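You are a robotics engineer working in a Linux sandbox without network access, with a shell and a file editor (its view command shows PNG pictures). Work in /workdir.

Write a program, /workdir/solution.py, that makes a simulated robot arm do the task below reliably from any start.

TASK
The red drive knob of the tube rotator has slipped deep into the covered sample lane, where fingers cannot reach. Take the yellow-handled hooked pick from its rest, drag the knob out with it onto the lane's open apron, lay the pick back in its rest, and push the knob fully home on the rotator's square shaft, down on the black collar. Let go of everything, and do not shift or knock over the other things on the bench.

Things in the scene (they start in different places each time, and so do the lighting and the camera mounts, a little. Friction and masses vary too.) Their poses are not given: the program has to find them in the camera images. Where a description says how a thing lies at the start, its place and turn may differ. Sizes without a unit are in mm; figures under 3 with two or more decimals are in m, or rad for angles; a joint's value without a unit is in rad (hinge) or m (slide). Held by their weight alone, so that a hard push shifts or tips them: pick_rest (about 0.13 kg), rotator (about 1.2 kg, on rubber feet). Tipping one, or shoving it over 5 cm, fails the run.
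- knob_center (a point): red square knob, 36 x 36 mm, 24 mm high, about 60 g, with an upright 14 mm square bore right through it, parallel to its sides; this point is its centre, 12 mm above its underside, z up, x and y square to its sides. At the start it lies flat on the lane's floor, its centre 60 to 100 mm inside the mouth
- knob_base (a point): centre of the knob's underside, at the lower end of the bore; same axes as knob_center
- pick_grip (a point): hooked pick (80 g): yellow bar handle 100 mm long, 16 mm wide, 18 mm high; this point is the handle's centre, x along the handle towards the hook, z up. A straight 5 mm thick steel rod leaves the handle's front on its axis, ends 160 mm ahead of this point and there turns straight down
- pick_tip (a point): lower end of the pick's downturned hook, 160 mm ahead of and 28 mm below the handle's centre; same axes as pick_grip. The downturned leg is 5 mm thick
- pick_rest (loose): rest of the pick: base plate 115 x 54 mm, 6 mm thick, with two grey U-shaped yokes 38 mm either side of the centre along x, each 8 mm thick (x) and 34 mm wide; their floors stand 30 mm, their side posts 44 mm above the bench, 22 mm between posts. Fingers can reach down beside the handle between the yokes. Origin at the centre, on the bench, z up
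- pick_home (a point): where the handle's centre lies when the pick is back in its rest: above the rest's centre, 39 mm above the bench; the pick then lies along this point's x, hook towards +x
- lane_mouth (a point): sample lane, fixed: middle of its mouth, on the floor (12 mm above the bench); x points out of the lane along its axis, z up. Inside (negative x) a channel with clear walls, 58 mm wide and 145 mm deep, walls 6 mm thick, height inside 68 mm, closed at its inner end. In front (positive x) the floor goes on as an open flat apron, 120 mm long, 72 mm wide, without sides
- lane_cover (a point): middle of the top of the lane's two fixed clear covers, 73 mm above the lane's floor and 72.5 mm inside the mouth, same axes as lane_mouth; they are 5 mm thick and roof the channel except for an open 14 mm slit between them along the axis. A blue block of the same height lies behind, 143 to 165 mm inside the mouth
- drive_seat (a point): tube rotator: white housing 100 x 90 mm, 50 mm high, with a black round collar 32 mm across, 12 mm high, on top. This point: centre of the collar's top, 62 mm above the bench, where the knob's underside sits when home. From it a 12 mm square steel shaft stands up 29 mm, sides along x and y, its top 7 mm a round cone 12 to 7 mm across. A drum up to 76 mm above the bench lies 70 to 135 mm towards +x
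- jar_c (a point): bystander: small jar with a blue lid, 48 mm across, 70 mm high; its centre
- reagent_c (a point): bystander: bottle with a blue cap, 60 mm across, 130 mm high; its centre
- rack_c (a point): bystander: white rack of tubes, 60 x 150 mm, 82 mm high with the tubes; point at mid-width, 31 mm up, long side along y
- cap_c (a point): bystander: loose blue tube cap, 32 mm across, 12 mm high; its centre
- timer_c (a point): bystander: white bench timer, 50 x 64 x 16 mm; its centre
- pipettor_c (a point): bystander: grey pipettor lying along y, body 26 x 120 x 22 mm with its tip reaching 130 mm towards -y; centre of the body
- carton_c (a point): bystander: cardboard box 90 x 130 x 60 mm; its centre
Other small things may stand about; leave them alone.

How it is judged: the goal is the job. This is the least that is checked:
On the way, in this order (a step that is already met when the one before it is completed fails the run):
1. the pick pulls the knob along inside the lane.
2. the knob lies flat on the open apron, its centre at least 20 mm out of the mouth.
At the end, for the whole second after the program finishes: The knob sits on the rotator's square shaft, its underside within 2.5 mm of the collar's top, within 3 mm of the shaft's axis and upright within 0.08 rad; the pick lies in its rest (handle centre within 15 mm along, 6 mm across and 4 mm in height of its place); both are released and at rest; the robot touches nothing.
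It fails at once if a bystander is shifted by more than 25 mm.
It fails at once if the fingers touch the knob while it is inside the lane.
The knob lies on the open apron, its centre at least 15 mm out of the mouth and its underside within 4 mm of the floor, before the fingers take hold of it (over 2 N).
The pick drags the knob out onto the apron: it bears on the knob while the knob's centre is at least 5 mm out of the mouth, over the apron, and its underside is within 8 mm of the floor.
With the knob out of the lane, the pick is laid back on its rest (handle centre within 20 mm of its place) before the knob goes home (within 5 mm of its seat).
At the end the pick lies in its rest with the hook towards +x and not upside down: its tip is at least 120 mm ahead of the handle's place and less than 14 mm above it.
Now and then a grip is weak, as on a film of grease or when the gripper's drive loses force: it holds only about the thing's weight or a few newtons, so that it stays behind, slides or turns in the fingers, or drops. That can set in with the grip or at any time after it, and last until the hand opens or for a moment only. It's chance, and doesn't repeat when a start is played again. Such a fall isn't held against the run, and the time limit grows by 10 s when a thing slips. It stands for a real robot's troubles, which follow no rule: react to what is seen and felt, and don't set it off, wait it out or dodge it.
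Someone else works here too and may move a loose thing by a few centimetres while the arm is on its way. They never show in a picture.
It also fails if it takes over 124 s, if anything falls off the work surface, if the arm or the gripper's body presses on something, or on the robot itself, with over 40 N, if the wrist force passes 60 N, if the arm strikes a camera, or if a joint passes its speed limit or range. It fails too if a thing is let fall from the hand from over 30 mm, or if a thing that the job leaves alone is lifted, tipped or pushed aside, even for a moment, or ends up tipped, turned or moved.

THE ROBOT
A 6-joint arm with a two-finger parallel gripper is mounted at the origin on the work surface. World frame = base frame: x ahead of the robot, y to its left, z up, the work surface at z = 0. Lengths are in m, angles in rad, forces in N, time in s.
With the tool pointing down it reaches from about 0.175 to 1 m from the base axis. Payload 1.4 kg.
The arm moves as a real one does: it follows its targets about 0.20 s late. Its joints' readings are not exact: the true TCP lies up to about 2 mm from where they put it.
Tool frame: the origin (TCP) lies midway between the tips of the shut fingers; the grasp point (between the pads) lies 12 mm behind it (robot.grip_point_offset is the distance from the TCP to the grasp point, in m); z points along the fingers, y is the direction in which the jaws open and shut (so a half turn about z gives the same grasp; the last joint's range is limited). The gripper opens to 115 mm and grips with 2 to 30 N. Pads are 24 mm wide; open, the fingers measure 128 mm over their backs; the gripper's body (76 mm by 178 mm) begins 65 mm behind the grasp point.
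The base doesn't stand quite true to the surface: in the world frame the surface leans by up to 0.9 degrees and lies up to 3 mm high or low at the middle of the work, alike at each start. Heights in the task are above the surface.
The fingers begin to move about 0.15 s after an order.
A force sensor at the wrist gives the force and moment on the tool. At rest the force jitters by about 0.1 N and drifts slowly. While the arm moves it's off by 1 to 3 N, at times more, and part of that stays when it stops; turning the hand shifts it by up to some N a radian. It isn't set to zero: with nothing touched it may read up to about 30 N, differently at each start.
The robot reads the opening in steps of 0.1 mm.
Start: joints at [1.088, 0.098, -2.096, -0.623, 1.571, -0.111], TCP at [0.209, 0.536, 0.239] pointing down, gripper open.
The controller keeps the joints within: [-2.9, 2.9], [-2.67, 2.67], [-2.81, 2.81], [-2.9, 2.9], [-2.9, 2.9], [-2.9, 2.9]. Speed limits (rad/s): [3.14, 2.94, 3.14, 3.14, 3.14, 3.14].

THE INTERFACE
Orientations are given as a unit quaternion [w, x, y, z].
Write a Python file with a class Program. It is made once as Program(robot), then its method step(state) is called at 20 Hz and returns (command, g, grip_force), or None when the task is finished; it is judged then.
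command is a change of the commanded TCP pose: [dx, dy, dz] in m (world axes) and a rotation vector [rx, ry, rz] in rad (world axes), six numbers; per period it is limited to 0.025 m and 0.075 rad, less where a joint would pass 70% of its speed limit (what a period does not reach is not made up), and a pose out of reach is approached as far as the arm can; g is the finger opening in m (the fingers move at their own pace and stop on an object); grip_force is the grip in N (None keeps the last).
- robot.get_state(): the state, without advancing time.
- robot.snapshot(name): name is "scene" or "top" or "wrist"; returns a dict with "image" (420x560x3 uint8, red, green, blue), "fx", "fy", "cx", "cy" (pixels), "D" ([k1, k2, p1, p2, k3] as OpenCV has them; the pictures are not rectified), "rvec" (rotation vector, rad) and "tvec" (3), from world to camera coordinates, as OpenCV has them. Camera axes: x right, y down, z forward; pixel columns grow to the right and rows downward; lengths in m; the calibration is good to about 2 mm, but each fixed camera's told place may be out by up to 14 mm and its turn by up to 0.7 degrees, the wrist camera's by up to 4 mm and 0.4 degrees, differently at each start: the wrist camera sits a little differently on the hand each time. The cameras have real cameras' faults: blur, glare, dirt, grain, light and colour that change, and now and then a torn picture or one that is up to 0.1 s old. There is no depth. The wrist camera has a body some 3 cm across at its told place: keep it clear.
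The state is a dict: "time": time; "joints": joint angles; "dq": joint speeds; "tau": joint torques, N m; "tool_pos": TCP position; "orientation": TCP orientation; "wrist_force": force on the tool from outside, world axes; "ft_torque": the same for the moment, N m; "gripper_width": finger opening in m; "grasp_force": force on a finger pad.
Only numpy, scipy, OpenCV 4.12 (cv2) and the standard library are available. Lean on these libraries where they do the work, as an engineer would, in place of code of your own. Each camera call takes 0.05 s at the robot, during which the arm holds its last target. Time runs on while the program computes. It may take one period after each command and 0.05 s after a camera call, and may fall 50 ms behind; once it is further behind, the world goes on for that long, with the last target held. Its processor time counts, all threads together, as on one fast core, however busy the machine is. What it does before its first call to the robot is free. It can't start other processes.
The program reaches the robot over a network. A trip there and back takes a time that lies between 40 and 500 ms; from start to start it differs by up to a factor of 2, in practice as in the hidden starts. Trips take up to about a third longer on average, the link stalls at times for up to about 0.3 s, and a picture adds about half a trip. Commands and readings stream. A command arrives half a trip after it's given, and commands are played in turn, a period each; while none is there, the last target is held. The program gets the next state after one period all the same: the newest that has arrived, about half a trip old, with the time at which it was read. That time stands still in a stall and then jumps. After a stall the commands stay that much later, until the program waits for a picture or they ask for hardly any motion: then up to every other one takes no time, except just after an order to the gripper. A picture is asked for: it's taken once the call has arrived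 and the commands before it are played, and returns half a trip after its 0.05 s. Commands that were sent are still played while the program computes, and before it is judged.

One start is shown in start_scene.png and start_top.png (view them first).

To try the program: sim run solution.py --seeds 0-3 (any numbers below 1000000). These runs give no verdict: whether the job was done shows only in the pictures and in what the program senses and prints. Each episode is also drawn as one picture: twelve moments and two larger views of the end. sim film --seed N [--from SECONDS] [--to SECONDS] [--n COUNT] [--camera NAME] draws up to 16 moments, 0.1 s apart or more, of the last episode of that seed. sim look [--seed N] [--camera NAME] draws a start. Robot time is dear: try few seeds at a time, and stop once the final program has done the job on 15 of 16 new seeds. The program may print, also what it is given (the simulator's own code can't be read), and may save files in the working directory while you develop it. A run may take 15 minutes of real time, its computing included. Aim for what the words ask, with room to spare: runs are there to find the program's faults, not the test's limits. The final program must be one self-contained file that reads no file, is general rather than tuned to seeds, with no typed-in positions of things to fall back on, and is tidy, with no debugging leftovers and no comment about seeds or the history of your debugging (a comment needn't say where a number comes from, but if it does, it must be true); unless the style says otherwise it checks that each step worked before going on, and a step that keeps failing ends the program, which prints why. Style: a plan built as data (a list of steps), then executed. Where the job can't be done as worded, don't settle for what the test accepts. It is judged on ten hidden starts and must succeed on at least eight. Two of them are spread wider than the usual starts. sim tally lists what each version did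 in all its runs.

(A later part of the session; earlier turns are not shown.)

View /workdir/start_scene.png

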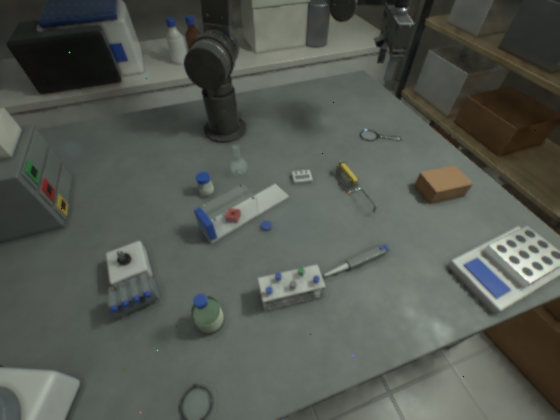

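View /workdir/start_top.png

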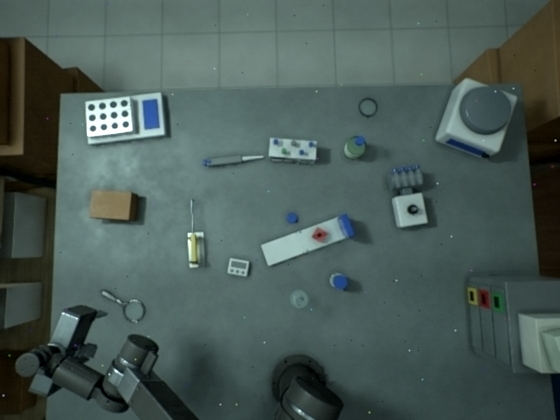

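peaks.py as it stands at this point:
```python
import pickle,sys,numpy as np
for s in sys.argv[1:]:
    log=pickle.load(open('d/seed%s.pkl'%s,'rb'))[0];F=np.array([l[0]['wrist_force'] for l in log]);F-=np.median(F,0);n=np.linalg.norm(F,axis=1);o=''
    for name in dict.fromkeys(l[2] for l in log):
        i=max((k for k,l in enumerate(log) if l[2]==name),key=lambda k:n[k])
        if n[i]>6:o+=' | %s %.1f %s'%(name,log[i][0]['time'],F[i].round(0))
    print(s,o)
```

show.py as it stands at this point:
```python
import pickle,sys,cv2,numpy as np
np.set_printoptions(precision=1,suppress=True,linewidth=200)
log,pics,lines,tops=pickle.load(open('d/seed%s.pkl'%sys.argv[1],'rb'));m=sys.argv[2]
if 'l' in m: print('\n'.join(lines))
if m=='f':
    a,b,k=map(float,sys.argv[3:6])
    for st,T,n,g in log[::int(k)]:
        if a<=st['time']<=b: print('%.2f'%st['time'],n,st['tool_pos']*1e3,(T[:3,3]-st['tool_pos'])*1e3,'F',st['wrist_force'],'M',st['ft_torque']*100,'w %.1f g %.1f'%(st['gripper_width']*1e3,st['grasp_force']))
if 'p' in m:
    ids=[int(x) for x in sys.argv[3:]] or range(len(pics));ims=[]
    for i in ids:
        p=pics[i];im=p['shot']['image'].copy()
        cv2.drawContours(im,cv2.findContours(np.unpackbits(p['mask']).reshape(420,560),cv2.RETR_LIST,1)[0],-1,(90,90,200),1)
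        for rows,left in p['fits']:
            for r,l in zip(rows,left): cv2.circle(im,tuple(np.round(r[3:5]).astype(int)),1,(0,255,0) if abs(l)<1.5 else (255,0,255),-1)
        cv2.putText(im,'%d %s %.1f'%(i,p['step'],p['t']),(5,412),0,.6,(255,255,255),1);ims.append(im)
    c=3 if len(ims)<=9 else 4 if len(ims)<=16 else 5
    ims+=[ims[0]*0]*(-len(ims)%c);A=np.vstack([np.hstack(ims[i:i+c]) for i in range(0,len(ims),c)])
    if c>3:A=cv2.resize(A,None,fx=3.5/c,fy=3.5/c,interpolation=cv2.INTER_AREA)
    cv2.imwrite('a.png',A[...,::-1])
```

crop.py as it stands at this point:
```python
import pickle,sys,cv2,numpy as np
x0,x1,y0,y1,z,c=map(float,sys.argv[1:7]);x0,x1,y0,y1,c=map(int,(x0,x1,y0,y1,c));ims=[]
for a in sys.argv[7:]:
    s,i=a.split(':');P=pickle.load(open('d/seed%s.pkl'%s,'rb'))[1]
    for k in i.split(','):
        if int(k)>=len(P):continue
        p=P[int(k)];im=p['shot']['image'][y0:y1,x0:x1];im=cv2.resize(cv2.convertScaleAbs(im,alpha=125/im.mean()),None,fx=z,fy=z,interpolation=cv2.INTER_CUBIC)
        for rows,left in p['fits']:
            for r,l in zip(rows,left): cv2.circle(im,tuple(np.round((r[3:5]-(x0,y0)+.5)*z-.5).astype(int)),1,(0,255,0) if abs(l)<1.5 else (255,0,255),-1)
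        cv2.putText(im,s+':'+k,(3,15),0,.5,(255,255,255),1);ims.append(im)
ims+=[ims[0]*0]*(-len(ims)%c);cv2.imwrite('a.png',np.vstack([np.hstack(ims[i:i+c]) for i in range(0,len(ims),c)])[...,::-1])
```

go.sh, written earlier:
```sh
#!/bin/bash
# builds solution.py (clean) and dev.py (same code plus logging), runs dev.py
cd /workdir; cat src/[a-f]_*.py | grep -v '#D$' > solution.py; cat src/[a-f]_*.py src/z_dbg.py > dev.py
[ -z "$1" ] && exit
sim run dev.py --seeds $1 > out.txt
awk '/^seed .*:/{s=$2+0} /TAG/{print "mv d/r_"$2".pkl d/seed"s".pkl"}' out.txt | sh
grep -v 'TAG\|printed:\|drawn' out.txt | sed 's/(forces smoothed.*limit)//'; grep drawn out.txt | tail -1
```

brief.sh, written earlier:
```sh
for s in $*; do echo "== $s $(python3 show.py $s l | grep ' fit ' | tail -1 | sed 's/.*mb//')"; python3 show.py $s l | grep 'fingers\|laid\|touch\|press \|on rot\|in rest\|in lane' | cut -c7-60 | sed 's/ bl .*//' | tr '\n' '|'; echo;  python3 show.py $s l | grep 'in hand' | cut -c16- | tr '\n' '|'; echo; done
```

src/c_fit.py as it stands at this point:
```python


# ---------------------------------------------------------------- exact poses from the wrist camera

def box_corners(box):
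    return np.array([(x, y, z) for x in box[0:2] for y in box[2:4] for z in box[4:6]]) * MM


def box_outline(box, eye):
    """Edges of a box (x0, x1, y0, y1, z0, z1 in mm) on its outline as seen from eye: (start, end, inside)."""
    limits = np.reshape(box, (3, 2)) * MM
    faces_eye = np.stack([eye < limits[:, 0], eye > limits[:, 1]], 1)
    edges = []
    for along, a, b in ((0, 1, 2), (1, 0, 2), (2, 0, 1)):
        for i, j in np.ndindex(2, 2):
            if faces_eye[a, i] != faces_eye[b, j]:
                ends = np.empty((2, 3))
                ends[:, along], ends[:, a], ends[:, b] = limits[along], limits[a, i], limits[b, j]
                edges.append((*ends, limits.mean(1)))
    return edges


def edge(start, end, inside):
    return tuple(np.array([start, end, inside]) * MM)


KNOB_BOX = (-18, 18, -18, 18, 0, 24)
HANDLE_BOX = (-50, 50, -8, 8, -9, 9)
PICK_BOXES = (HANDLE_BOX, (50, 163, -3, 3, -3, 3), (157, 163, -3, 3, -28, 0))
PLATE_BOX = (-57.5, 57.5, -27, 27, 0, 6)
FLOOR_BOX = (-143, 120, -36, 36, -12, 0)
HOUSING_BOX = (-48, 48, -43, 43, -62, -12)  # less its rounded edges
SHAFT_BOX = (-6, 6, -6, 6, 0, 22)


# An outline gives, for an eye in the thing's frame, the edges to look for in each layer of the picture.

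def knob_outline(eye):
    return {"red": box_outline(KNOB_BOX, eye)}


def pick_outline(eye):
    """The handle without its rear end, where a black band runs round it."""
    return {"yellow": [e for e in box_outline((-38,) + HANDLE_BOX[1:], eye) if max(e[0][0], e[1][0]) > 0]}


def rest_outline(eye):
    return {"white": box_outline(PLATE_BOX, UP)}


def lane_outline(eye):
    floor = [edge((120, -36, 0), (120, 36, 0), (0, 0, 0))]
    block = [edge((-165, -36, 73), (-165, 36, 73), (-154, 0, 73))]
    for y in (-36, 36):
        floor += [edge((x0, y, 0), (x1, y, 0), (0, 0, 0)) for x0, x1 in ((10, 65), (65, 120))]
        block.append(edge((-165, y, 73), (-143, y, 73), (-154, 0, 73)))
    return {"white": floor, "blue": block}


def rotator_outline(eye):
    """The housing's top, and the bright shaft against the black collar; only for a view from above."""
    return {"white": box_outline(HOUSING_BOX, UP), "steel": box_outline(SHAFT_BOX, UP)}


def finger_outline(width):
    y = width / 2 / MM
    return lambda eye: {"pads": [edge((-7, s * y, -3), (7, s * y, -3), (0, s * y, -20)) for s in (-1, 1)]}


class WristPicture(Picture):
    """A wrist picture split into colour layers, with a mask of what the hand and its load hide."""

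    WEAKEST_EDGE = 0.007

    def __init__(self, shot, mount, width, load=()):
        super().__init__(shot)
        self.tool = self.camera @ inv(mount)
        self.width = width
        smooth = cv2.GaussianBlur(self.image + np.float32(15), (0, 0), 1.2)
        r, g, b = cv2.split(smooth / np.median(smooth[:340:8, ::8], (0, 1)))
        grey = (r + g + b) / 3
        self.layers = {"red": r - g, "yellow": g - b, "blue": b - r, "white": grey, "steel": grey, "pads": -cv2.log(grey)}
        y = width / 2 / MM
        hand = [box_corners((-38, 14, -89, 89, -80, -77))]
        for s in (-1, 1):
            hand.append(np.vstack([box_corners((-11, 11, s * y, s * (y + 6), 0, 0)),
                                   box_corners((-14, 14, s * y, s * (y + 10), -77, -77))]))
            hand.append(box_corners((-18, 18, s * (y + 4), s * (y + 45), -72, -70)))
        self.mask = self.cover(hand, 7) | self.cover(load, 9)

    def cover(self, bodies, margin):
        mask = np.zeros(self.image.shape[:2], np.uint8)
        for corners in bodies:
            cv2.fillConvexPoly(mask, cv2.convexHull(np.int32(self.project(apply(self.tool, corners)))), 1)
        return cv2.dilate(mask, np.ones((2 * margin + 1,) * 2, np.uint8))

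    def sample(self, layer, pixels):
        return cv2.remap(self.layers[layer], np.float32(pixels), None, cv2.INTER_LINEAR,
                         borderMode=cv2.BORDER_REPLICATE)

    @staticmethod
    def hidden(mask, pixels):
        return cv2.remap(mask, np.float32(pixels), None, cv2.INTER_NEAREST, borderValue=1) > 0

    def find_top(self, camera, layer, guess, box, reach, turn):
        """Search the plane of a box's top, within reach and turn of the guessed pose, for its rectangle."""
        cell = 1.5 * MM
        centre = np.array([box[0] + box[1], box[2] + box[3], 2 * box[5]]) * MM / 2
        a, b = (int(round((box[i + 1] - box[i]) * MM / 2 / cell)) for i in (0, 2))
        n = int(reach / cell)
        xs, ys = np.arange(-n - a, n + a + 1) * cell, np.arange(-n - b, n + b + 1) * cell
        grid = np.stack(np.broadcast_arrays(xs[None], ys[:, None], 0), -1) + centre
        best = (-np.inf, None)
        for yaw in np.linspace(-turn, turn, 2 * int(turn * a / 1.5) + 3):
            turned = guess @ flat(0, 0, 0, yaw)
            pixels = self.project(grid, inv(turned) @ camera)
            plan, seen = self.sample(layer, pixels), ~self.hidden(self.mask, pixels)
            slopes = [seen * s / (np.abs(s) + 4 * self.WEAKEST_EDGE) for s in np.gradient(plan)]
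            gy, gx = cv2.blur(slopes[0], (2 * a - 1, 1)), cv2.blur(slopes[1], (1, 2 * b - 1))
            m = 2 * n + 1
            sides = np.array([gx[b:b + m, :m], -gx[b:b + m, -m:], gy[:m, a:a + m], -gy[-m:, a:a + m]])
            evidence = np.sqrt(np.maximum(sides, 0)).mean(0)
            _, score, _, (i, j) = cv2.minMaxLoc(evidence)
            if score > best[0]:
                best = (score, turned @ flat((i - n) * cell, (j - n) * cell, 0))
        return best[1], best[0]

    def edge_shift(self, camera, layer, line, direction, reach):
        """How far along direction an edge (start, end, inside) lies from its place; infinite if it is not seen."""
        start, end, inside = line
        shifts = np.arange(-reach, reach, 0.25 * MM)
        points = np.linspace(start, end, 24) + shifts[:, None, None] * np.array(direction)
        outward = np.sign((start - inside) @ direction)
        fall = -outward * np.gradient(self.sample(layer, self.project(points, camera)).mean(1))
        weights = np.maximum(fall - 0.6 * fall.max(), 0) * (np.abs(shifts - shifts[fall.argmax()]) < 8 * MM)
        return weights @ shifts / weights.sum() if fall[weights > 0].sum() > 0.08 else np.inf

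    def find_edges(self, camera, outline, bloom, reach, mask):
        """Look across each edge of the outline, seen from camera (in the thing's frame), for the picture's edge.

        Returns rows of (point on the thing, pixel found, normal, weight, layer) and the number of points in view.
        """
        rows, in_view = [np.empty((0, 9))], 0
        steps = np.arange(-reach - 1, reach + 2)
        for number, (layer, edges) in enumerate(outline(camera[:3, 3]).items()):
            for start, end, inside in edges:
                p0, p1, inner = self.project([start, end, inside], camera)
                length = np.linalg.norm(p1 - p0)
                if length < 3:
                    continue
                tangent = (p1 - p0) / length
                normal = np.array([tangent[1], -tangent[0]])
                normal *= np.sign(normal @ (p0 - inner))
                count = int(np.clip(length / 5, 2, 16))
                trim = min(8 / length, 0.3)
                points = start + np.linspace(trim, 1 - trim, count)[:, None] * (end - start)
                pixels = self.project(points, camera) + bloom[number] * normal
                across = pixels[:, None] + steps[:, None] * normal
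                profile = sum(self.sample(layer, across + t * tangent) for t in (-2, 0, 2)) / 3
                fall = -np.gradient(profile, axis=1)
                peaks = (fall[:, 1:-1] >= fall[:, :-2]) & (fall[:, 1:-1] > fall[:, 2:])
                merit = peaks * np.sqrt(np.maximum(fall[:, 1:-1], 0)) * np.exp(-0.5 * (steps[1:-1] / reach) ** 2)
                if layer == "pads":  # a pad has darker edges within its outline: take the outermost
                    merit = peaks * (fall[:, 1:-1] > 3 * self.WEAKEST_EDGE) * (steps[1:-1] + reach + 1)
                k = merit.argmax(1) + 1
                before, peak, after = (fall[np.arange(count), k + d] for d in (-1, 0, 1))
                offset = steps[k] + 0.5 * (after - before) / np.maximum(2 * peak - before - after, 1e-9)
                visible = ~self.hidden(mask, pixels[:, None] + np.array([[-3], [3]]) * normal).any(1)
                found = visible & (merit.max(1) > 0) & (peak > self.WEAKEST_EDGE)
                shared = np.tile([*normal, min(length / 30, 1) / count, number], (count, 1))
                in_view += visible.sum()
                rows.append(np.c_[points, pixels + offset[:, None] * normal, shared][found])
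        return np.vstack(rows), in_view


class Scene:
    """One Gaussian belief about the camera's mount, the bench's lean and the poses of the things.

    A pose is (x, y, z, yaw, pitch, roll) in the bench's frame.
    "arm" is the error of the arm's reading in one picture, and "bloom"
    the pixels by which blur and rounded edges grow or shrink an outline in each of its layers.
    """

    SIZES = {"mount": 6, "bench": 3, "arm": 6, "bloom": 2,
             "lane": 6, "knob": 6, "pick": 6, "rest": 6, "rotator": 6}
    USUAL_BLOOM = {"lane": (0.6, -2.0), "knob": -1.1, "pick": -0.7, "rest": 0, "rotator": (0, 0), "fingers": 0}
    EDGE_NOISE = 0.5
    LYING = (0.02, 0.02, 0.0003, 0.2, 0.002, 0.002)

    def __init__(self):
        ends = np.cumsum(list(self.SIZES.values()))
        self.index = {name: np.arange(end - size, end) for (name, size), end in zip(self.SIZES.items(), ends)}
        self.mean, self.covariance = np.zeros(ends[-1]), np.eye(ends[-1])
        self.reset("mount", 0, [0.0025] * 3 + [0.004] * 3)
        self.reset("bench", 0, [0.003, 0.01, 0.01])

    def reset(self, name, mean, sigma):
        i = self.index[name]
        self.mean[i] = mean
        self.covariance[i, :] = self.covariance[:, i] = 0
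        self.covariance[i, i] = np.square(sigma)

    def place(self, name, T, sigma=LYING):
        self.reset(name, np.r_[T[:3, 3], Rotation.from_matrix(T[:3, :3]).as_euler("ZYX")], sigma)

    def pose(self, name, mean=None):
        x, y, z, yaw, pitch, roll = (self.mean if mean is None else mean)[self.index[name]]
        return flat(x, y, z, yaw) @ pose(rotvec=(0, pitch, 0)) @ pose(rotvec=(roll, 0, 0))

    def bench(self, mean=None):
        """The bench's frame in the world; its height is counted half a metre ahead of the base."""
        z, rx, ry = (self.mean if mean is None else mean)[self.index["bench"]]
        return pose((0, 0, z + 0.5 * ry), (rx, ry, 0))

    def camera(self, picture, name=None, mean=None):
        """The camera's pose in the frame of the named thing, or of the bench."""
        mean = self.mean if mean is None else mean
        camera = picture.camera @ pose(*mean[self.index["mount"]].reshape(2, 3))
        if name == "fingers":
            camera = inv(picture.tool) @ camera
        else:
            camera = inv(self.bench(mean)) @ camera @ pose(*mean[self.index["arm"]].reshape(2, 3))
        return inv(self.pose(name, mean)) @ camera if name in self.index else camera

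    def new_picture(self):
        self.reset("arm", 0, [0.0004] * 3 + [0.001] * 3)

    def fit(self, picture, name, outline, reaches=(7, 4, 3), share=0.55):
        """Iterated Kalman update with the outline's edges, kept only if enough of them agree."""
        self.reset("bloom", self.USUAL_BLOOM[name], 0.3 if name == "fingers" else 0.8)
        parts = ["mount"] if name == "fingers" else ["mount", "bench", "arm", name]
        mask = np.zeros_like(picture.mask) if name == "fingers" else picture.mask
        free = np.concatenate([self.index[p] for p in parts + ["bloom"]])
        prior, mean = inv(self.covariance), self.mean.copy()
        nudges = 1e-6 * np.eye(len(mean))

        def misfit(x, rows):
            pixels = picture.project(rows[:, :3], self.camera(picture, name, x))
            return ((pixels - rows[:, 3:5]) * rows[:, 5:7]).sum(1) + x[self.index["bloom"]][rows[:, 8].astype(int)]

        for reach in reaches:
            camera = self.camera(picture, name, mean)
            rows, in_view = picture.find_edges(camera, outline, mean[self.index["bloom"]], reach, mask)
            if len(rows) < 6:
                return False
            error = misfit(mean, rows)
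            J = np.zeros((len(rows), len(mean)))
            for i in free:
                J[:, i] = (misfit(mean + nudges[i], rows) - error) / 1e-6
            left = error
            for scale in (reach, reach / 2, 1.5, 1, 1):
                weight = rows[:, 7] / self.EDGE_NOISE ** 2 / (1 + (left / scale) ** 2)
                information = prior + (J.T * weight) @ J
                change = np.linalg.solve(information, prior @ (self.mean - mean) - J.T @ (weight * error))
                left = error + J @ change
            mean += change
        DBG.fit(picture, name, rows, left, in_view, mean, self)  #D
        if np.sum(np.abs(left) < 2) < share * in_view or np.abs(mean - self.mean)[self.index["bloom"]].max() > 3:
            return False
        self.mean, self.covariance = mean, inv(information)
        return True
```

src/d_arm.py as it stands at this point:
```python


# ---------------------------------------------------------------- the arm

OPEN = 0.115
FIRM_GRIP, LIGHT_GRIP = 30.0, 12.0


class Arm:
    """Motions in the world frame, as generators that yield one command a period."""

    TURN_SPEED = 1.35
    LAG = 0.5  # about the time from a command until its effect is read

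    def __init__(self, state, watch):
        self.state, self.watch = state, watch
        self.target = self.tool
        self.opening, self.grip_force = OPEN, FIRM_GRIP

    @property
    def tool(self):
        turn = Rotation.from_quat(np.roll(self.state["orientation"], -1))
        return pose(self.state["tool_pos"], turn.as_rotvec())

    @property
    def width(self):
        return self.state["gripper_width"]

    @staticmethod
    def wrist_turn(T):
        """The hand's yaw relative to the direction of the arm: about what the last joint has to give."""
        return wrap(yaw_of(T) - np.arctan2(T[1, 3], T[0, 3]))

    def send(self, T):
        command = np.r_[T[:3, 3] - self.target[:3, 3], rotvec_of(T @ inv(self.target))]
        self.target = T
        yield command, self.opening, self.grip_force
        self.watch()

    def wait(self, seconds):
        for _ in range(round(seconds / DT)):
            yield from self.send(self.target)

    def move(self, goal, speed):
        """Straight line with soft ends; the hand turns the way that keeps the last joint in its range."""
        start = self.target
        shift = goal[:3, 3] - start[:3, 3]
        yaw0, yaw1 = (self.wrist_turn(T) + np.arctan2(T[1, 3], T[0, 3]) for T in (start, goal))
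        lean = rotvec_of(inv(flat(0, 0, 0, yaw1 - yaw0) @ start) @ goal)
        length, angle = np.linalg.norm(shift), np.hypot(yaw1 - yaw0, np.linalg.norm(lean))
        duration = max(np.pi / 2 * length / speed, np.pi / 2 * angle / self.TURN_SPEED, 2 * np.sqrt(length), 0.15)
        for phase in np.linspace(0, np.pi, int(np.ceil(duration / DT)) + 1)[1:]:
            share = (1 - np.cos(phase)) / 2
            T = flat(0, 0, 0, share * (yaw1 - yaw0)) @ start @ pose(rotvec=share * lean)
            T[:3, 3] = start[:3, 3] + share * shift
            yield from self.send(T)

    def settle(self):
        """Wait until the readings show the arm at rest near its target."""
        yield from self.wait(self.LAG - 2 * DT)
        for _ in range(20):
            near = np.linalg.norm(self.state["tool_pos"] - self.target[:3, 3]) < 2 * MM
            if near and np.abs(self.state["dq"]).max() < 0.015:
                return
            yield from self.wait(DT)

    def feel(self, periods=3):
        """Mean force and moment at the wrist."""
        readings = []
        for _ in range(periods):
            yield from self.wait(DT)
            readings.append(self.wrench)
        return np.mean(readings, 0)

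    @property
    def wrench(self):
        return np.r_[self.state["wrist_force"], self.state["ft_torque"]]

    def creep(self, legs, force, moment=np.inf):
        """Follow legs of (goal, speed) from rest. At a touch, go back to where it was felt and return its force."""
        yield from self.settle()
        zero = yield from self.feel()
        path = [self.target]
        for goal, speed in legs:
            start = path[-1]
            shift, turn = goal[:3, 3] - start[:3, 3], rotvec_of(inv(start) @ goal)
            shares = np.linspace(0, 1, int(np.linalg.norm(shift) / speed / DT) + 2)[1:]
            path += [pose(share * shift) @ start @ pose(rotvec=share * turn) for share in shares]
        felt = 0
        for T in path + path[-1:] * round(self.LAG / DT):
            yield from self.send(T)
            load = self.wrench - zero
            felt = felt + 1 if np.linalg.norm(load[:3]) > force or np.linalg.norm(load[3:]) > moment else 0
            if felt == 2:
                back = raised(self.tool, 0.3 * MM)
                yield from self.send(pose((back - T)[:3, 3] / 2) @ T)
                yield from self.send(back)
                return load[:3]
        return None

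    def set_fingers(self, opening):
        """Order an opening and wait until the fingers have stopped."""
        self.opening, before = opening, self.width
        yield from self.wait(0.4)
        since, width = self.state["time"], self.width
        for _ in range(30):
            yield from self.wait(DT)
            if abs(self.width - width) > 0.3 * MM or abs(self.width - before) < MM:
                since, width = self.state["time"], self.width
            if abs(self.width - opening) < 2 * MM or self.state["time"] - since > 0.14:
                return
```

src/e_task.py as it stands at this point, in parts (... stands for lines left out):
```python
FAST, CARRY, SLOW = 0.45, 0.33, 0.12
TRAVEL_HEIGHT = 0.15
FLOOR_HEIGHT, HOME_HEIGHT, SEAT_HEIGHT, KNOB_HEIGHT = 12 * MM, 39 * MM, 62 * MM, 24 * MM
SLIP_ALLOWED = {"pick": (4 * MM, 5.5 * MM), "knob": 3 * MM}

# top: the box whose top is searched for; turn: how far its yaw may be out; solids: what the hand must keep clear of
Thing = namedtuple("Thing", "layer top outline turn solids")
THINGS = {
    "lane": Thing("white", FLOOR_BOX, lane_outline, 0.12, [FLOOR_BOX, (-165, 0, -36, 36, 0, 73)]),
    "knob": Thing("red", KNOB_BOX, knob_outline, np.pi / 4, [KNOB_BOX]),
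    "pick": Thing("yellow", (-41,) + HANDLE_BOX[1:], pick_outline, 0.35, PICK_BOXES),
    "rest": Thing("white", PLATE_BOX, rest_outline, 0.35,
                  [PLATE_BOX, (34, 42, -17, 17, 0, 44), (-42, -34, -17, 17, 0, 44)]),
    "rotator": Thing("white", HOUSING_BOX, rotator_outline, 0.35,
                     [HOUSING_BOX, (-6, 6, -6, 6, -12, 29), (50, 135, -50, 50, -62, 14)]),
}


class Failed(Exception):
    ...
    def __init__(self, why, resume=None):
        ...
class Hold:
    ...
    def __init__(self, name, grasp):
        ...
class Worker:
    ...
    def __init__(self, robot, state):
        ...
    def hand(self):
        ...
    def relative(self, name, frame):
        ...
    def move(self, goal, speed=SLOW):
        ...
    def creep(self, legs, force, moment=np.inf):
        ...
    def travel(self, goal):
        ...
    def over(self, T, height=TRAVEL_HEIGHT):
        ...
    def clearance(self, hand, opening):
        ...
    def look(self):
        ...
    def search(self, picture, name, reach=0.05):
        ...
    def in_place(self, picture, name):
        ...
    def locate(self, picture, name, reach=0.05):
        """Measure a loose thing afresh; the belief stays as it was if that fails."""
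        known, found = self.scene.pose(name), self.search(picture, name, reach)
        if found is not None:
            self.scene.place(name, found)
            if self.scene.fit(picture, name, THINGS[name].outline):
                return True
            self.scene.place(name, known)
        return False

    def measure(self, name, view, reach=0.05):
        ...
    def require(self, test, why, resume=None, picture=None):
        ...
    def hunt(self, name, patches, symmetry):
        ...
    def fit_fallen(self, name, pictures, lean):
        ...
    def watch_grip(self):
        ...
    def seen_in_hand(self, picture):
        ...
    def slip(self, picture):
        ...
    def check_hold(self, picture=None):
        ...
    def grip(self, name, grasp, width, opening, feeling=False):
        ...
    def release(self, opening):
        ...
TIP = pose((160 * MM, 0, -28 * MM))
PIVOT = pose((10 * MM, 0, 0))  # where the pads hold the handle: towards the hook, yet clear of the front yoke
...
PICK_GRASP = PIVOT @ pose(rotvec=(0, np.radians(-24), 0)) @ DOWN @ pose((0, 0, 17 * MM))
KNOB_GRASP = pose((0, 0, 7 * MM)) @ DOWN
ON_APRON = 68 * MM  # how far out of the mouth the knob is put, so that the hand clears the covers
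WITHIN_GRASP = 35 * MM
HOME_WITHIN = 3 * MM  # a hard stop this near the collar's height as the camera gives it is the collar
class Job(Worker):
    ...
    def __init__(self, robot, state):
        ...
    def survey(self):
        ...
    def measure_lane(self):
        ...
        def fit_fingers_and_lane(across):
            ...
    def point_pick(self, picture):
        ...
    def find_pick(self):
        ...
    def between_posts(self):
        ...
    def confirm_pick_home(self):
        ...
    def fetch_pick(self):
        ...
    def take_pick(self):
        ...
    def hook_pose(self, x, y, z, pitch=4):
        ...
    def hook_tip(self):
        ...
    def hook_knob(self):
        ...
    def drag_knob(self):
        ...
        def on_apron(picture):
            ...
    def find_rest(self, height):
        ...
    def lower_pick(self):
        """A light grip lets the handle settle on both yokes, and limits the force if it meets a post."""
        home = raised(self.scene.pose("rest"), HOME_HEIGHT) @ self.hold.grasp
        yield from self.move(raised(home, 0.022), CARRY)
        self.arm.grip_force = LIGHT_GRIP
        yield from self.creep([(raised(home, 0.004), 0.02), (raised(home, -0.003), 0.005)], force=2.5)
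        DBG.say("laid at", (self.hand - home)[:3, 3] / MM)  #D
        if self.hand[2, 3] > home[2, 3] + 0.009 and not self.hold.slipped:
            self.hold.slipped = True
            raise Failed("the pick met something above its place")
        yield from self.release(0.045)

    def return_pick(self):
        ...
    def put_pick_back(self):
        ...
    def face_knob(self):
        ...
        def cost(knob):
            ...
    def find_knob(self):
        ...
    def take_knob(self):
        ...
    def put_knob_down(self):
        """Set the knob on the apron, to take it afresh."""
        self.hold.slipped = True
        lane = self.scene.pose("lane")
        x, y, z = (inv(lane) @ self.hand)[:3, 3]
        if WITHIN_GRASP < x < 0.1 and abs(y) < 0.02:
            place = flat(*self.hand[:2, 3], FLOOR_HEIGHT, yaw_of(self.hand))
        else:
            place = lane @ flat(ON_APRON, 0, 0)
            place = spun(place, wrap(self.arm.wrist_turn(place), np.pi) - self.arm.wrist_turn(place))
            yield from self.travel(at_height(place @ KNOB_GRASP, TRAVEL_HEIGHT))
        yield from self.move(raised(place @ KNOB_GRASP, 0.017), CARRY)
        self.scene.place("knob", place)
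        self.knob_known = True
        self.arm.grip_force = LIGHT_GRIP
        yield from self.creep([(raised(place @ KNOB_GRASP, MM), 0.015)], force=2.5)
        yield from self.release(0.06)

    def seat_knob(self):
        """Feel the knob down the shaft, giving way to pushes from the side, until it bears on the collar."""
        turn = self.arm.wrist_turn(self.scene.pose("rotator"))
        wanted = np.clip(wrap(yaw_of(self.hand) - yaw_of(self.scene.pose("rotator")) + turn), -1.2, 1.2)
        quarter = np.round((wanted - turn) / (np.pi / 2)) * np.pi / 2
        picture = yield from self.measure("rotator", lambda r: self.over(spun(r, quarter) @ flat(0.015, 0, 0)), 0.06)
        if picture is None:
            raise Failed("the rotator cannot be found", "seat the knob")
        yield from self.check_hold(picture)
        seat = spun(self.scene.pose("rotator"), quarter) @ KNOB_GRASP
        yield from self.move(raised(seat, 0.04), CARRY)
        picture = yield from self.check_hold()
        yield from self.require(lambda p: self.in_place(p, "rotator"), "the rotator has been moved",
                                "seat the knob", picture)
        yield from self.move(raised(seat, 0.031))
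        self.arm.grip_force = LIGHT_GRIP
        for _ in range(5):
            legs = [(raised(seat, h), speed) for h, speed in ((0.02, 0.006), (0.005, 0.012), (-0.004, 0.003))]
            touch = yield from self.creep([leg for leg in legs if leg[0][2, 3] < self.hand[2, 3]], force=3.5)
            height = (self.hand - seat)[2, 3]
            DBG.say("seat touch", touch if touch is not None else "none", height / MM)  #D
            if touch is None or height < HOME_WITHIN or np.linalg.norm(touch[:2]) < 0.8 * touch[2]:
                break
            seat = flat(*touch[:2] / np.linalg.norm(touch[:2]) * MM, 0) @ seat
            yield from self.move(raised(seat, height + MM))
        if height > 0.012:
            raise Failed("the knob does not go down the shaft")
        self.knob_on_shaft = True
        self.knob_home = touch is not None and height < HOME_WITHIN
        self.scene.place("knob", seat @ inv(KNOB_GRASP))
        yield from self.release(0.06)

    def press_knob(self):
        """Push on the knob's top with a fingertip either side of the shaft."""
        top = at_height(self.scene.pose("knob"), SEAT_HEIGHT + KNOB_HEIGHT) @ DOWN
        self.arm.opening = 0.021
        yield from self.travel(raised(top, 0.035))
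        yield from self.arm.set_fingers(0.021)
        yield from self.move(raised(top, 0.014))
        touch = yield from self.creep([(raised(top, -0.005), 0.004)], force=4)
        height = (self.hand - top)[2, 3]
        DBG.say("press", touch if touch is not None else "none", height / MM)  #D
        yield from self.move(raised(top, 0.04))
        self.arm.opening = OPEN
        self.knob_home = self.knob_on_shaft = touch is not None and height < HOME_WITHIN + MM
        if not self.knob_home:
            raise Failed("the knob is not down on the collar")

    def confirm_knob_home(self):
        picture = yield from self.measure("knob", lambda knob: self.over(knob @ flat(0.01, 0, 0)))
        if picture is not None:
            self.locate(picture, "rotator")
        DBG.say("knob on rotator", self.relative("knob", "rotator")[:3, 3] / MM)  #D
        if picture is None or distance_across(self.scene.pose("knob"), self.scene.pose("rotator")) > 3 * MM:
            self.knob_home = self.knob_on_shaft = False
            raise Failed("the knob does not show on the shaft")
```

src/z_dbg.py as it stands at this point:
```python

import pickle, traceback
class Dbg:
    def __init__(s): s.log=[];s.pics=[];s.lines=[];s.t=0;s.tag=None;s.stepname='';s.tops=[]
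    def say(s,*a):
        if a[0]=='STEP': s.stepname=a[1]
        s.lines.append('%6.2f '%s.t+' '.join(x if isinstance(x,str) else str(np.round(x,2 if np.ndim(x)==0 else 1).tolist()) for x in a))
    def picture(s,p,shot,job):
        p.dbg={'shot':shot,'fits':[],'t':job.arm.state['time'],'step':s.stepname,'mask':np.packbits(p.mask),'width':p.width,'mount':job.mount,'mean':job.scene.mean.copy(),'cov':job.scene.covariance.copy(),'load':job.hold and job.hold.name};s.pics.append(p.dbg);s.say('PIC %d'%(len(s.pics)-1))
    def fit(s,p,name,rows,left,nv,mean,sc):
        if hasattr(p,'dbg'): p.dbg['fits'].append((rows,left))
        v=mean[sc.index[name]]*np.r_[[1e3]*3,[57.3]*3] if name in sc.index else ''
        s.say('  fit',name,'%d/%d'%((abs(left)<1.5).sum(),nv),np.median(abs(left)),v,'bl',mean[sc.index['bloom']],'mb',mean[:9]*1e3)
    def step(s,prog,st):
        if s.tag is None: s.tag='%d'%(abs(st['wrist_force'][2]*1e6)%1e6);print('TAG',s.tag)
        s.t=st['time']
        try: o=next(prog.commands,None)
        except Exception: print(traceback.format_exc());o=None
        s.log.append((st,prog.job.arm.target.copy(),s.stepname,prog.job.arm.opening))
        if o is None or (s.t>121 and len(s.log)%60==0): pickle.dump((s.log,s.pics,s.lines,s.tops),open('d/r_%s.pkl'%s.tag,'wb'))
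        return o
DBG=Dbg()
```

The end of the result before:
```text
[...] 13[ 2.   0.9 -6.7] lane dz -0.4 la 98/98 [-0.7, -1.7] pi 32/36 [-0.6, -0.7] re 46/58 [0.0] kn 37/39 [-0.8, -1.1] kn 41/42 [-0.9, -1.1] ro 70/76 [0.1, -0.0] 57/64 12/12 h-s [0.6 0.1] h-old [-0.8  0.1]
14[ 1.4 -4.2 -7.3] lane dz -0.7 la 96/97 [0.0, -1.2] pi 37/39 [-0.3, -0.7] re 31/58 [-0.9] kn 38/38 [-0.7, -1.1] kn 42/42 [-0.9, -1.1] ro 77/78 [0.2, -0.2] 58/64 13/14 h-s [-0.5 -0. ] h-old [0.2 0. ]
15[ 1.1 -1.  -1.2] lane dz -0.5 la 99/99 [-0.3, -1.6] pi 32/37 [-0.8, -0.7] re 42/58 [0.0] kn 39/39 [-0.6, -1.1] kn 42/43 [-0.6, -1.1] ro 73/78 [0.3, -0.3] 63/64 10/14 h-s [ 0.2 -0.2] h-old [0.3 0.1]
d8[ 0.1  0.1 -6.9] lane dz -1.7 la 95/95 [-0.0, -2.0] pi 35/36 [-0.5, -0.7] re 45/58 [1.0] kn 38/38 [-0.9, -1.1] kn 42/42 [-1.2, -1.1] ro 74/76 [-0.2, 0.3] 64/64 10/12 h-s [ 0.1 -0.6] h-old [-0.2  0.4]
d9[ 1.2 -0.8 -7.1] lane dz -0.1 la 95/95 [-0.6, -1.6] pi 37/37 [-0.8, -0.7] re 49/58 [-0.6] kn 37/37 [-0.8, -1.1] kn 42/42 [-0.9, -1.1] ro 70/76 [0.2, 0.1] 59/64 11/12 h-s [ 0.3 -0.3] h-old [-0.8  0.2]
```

```bash
cd /workdir; python3 - <<'E'
s=open('src/c_fit.py').read()
s=s.replace('(0.6, -2.0)','(-0.2, -1.7)').replace('"rotator": (0, 0)','"rotator": 0')
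s=s.replace('''{"white": box_outline(PLATE_BOX''','''{"plate": box_outline(PLATE_BOX''')
s=s.replace('''"white": grey, "steel": grey, "pads": -cv2.log(grey)}''','''"white": grey, "shaft": grey,
                       "plate": cv2.log(grey), "pads": -cv2.log(grey)}''').replace('"steel"','"shaft"')
open('src/c_fit.py','w').write(s)
s=open('src/d_arm.py').read().replace("return load[:3]","return load").replace("return its force","return its wrench");open('src/d_arm.py','w').write(s)
s=open('src/e_task.py').read()
s=s.replace('Thing("white", PLATE_BOX','Thing("plate", PLATE_BOX')
a=s.index("        self.arm.grip_force = LIGHT_GRIP\n        for _ in range(5)");b=s.index("        self.knob_on_shaft = True")
s=s[:a]+'''        self.arm.grip_force = LIGHT_GRIP
        seat, touch = yield from self.feel_down(seat, [(0.017, 0.006)], moment=0.12)
        seat, touch = yield from self.feel_down(seat, [(0.017, 0.006), (0.005, 0.012), (-0.005, 0.003)], moment=0.6)
        height = (self.hand - seat)[2, 3]
        if height > 0.012:
            raise Failed("the knob does not go down the shaft")
'''+s[b:]
s=s.replace('''    def seat_knob(self):
        """Feel the knob down the shaft, giving way to pushes from the side, until it bears on the collar."""
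''','''    def feel_down(self, seat, legs, moment):
        """Go down by legs of (height, speed), giving way to pushes from the side. Returns the seat and last touch."""
        for _ in range(4):
            ahead = [(raised(seat, h), speed) for h, speed in legs if h < (self.hand - seat)[2, 3]]
            touch = yield from self.creep(ahead, 3.5, moment)
            height = (self.hand - seat)[2, 3]
            DBG.say("seat touch", touch * [1, 1, 1, 10, 10, 10] if touch is not None else "none", height / MM)  #D
            if touch is None or (height < 0.012 and np.linalg.norm(touch[:2]) < touch[2]):
                break
            push = np.array([-touch[4], touch[3], 0])  # the moment at the wrist shows this better than the force does
            seat = pose(0.8 * MM * push / np.linalg.norm(push)) @ seat
            yield from self.move(raised(seat, height + MM))
        return seat, touch

    def seat_knob(self):
        """Feel the knob over the cone and down the shaft, until it bears on the collar."""
''')
s=s.replace('''        top = at_height(self.scene.pose("knob"), SEAT_HEIGHT + KNOB_HEIGHT) @ DOWN
''','''        knob = self.scene.pose("knob")
        top = at_height(knob, SEAT_HEIGHT + KNOB_HEIGHT) @ DOWN
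''').replace("raised(top, 0.014)","raised(top, max(knob[2, 3] - SEAT_HEIGHT, 0) + 0.007)").replace("-0.005), 0.004)], force=4","-0.005), 0.003)], force=4").replace('self.scene.place("knob", seat @ inv(KNOB_GRASP))','self.scene.place("knob", self.hand @ inv(KNOB_GRASP))')
s=s.replace('''    def confirm_knob_home(self):
''','''    def confirm_knob_home(self):
        self.scene.place("knob", at_height(self.scene.pose("knob"), SEAT_HEIGHT))
''')
s=s.replace("            self.scene.place(name, found)\n            if self.scene.fit","            self.scene.place(name, found, self.scene.LYING[:4] + (0.008 if name == \"lane\" else 0.002,) * 2)\n            if self.scene.fit") if 0 else s
open('src/e_task.py','w').write(s)
s=open('src/c_fit.py').read().replace("0.0003, 0.2, 0.002, 0.002)","0.0003, 0.2, 0.003, 0.003)");open('src/c_fit.py','w').write(s)
s=open('src/z_dbg.py').read()
s=s.replace("        s.log.append(","""        if o is not None and FAULTS:
            name,delay,kind,dur=FAULTS[s.k]
            if s.stepname==name and s.t0 is None: s.t0=s.t;print('FAULT',FAULTS[s.k],s.t)
            if s.t0 is not None and s.t>s.t0+delay and s.n<dur:
                if s.n==0:s.w=st['gripper_width']
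                s.n+=1;o=(o[0],s.w+kind*1e-3,2) if kind else (o[0],o[1],2)
        s.log.append(""").replace(";print('TAG',s.tag)",";print('TAG',s.tag);s.t0=None;s.n=0;s.k=claim()")
s+='''import os
FAULTS=eval(open('faults.txt').read())
def claim():
    for k in range(len(FAULTS)):
        try: os.mkdir('d/claim%d'%k);return k
        except OSError: pass
'''
open('src/z_dbg.py','w').write(s)
E
sed -i 's/^sim run/rm -rf d\/claim*; sim run/' go.sh
echo "[('hook the knob',1.6,4,8),('hook the knob',1.2,0.25,2),('seat the knob',1.5,4,8),('lay the pick back',1.0,4,8)]" > faults.txt
./go.sh 16-19; sh brief.sh $(seq 16 19); python3 peaks.py $(seq 16 19)
```

```text
seed 16: ran (72.71 s, 1.28 s of it while the program computed)
  peaks : {'wrist_N': 18.43, 'joint_speed': 0.5}; upsets: ['rotator was moved 20 mm at 52.9 s']
    FAULT ('hook the knob', 1.2, 0.25, 2) 17.3667
    Done: the knob is home on the shaft and the pick lies in its rest.
seed 17: ran (100.56 s, 1.47 s of it while the program computed)
  peaks : {'wrist_N': 13.07, 'joint_speed': 0.62}
    FAULT ('hook the knob', 1.6, 4, 8) 14.3167
    16.4 s, hook the knob: the grip on the pick is weak
    17.0 s, put a slipped pick back: the pick has slid out of the fingers
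    Done: the knob is home on the shaft and the pick lies in its rest.
seed 18: ran (90.77 s, 1.38 s of it while the program computed)
  peaks : {'wrist_N': 9.23, 'joint_speed': 0.6}; upsets: ['rotator was moved 35 mm at 70.5 s']
    19.5 s, hook the knob: the knob has been moved
    FAULT ('lay the pick back', 1.0, 4, 8) 31.1917
    32.7 s, lay the pick back: the grip on the pick is weak
    33.3 s, put a slipped pick back: the pick has slid out of the fingers
    Done: the knob is home on the shaft and the pick lies in its rest.
seed 19: ran (72.58 s, 1.19 s of it while the program computed)
  peaks : {'wrist_N': 11.81, 'joint_speed': 0.55}
    FAULT ('seat the knob', 1.5, 4, 8) 45.2833
    47.3 s, seat the knob: the grip on the knob is weak
    48.0 s, put a slipped knob down: the knob has slid out of the fingers
    53.5 s, find the knob: the fallen knob lies in a way that cannot be measured
    59.4 s, find the knob: the fallen knob lies in a way that cannot be measured
    65.3 s, find the knob: the fallen knob lies in a way that cannot be measured
    71.0 s, find the knob: the fallen knob lies in a way that cannot be measured
    Giving up: 'find the knob' has failed 4 times.
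4 run
seed 19 drawn, picture: /workdir/pics/film_37_19.png
== 16  [-0.3, -0.9, 1.5, -0.3, -1.6, -0.5, 0.4, 1.8, -11.2]
   fit fingers 10/10 0.07 | knob in lane -75.42 -3.0| laid at [-0.0, -0.0, 4.0]| pick in rest [0.4, 0.6] -0.04| knob in lane 66.23 -0.97 -0.02| seat touch none 17.0| seat touch [-2.0, 3.6, 3.8, 6.5, 3.1, -0.1] -1.11| seat touch [-0.7, 1.0, 6.0, 2.0, 1.9, 0.3] -1.26| knob on rotator [0.8, -0.8, 0.1]|
[-2.1, -2.3] [-2.0, -3.7]|[-2.1, -2.3] [-2.0, -3.7]|[-2.1, -2.3] [-1.9, -3.7]|[-2.1, -2.3] [-2.1, -4.5]|[0.9] [1.2]|[0.9] [0.0]|[0.9] [0.1]|
== 17  [-0.9, 3.3, 2.7, -2.1, 0.3, 0.3, 1.2, 2.0, -6.4]
   fit fingers 10/10 0.03 | knob in lane -92.31 -1.02| FAILED the pick has slid out of the fingers| pick in rest [40.8, -73.0] -29.97| pick in rest [37.0, -73.7] -29.93| laid at [0.2, 1.5, 2.9]| pick in rest [1.1, 0.9] 0.16| knob in lane -90.79 -0.77| laid at [0.2, 0.1, 0.8]| pick in rest [0.8, 0.1] -0.32| knob in lane 65.72 0.92 -0.02| seat touch none 17.0| seat touch [-0.9, 3.2, 4.0, 5.4, 1.5, -0.0] -1.28| knob on rotator [0.9, -1.3, 0.0]|
[-2.7, -4.0] [-2.5, -5.2]|[-1.3, -0.8] [-1.3, -2.3]|[-1.3, -0.8] [-1.4, -3.2]|[-1.3, -0.8] [-1.3, -3.2]|[-1.3, -0.8] [-1.3, -1.8]|[-0.6] [-0.6]|[-0.6] [-0.8]|[-0.6] [-0.7]|
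== 18  [4.4, 0.3, -5.1, -1.6, -11.1, -1.9, 9.9, 3.4, -8.5]
   fit fingers 9/10 0.27 | knob in lane -63.06 0.61| knob in lane -59.31 4.64| FAILED the pick has slid out of the fingers| laid at [0.0, -0.0, -3.0]| pick in rest [0.7, -2.6] -0.52| knob in lane 66.52 4.56 0.06| seat touch [1.2, 0.1, 1.0, 0.5, -2.3, 0.0] 27.87| seat touch [0.5, 0.3, 0.7, 0.1, -1.7, 0.1] 23.88| seat touch [-1.2, -0.1, -0.6, -0.6, 2.1, -0.0] 23.99| seat touch [1.1, -0.1, 1.2, 0.3, -2.4, -0.0] 22.9| seat touch [-0.4, 0.7, 4.7, 2.3, 1.2, -0.2] -0.24| knob on rotator [-2.5, -0.1, -0.0]|
[-5.8, -26.3] [-5.7, -26.7]|[-5.8, -26.3] [-5.9, -27.2]|[-5.8, -26.3] [-5.8, -27.3]|[-5.8, -26.3] [-5.7, -27.3]|[0.7] [0.6]|[0.7] [-0.1]|[0.7] [-0.0]|
== 19  [0.6, 1.2, -0.2, -2.9, 0.2, -0.4, 2.6, -4.2, -3.9]
   fit fingers 10/10 0.07 | knob in lane -88.2 1.38| laid at [0.2, 0.1, 1.4]| pick in rest [0.9, 0.3] 0.07| knob in lane 65.16 1.48 -0.03| FAILED the knob has slid out of the fingers|
[-1.9, -4.5] [-1.8, -5.2]|[-1.9, -4.5] [-1.7, -4.5]|[-1.9, -4.5] [-1.5, -4.5]|[-1.9, -4.5] [-1.7, -5.2]|[1.4] [1.3]|
16  | lay the pick back 39.3 [-4. -2. 16.] | take the knob 49.3 [-3.  0.  7.] | seat the knob 65.9 [-8. 10. 14.]
17  | take the pick 49.5 [-2. -0.  7.] | lay the pick back 72.7 [-3. -1. 14.] | take the knob 80.6 [-2. -0.  6.] | seat the knob 96.5 [-2.  6. 10.]
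18  | take the pick 14.2 [-2. -0.  7.] | take the knob 67.5 [-1.  1.  6.] | seat the knob 86.8 [-1.  1.  9.]
19  | lay the pick back 35.7 [-2. -1. 12.] | take the knob 44.8 [-3.  0.  7.]
```

```bash
cd /workdir; mkdir -p old4; cp d/seed{16,17,18,19}.pkl old4/; python3 show.py 18 l | head -14; python3 show.py 19 l | tail -12;  python3 show.py 17 l | sed -n 28,62p | cut -c1-110; python3 crop.py 0 560 0 400 .85 4 18:0,1,12,15 19:15,16,17 17:6,8,10,11,13
```

View /workdir/a.png

```text
  0.00 STEP survey the bench
  0.00 survey lane [431.2, -146.3] 0.27
  0.00 survey pick [406.5, 269.9] 0.25
  0.00 survey rotator [587.2, -329.5] 0.47
  2.08 STEP measure the lane
  5.02 PIC 0
  5.02 search lane 0.8 [-7.4, -3.2] 1.72
  5.02   fit lane 68/68 0.32 [433.0, -155.0, 12.0, 79.9, -0.0, -0.0] bl [0.2, -1.7] mb [-0.0, -0.2, 0.6, -0.0, -0.1, -0.0, 1.0, -0.5, 0.1]
  7.60 PIC 1
  7.60   fit fingers 9/10 0.27  bl [0.2, 0.0] mb [2.9, 1.8, -6.3, -1.6, 0.2, -0.5, 2.6, -1.9, 1.0]
  7.60   fit lane 95/95 0.33 [432.5, -156.1, 12.1, 79.6, -0.1, -0.0] bl [-0.3, -1.8] mb [4.3, 0.1, -5.2, -2.3, -10.6, -2.3, 8.7, -1.5, -3.2]
  7.60 search knob 0.81 [16.8, -0.2] 25.71
  7.60   fit knob 37/37 0.19 [420.5, -218.0, 12.0, 104.7, -0.1, -0.1] bl [-0.7, -1.1] mb [4.3, 0.1, -5.1, -2.3, -10.7, -2.3, 8.7, -1.9, -3.1]
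  7.60 STEP find the pick
 64.81 hunted [506.1, 19.3, 15.7] 0.37
 64.81 search knob 0.73 [-2.9, -0.7] 12.86
 64.81   fit knob 11/32 0.98 [506.5, 19.3, 4.1, 10.0, 0.0, 0.0] bl [-0.6, -1.1] mb [0.7, 1.2, -0.2, -2.9, 0.2, -0.4, 2.7, -4.3, -4.3]
 64.81 FAILED the fallen knob lies in a way that cannot be measured
 64.81 STEP find the knob
 67.10 PIC 24
 69.08 PIC 25
 70.58 PIC 26
 70.58 hunted [506.1, 19.3, 15.7] 0.37
 70.58 search knob 0.74 [-2.8, -1.0] 19.29
 70.58   fit knob 7/31 1.41 [503.3, 17.8, -8.4, 17.4, 0.0, 0.0] bl [-1.1, -1.1] mb [0.6, 1.2, -0.2, -2.9, 0.2, -0.4, 2.6, -4.2, -3.9]
 70.58 FAILED the fallen knob lies in a way that cannot be measured
 16.41 STEP put a slipped pick back
 16.98 FAILED the pick has slid out of the fingers
 16.98 STEP find the pick
 19.12 PIC 6
 19.12 search pick 0.5 [20.7, -57.1] -20.05
 19.12   fit pick 27/38 0.48 [405.7, 198.8, 39.0, -30.0, 0.0, -0.0] bl [-2.2, -0.7] mb [-0.6, 3.0, 2.8, -3.0, 
 20.52 PIC 7
 20.52 search pick 0.88 [21.0, -3.0] 0.0
 20.52   fit pick 35/37 0.21 [422.2, 185.2, 39.0, -29.3, 0.0, -0.0] bl [-0.8, -0.7] mb [-0.6, 3.0, 2.8, -2.9, 
 21.62 PIC 8
 21.62 search pick 0.88 [1.5, -0.0] -0.0
 21.62   fit pick 34/36 0.2 [423.5, 183.8, 39.0, -28.9, 0.0, -0.0] bl [-0.6, -0.7] mb [-0.6, 3.0, 2.8, -3.0, -
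 21.62 pick in rest [40.8, -73.0] -29.97
 21.62 search rest 0.86 [3.0, 0.0] 0.0
 21.62   fit rest 51/55 0.35 [385.1, 257.0, 0.0, 1.0, -0.0, 0.0] bl [0.9, 0.0] mb [-0.6, 3.1, 2.8, -2.8, -1.2,
 21.62 pick in rest [37.0, -73.7] -29.93
 21.62 STEP fetch a fallen pick
 24.19 PIC 9
 25.93 PIC 10
 27.32 PIC 11
 27.32 hunted [431.0, 178.6, 18.7] 0.33
 27.32 band 0.23999999463558197 0.009999999776482582
 27.32 search pick 0.88 [-4.5, 1.5] -0.0
 27.32   fit pick 36/36 0.23 [424.8, 183.1, 18.9, -29.3, -0.6, -0.0] bl [0.1, -0.7] mb [-0.6, 3.1, 2.8, -2.8, 
 27.32   fit pick 36/37 0.22 [425.4, 182.7, 15.0, -29.5, -2.0, -0.0] bl [-1.4, -0.7] mb [-0.5, 3.1, 2.8, -2.9,
 29.29 PIC 12
 29.29 search pick 0.85 [4.5, -0.0] -0.0
 36.08 PIC 13
 38.62 PIC 14
 38.62 search rest 0.85 [0.0, -0.0] 0.0
 38.62   fit rest 52/57 0.55 [384.4, 257.1, -0.0, 0.8, -0.0, 0.0] bl [0.4, 0.0] mb [-0.6, 3.1, 2.8, -2.8, -1.2
 43.17 laid at [0.2, 1.5, 2.9]
 45.77 PIC 15
 45.77 search pick 0.89 [3.0, 1.5] 0.0
 45.77   fit pick 32/36 0.42 [385.5, 258.0, 39.0, 0.9, -0.0, 0.0] bl [-1.1, -0.7] mb [-0.6, 3.1, 2.8, -2.8, -1
```

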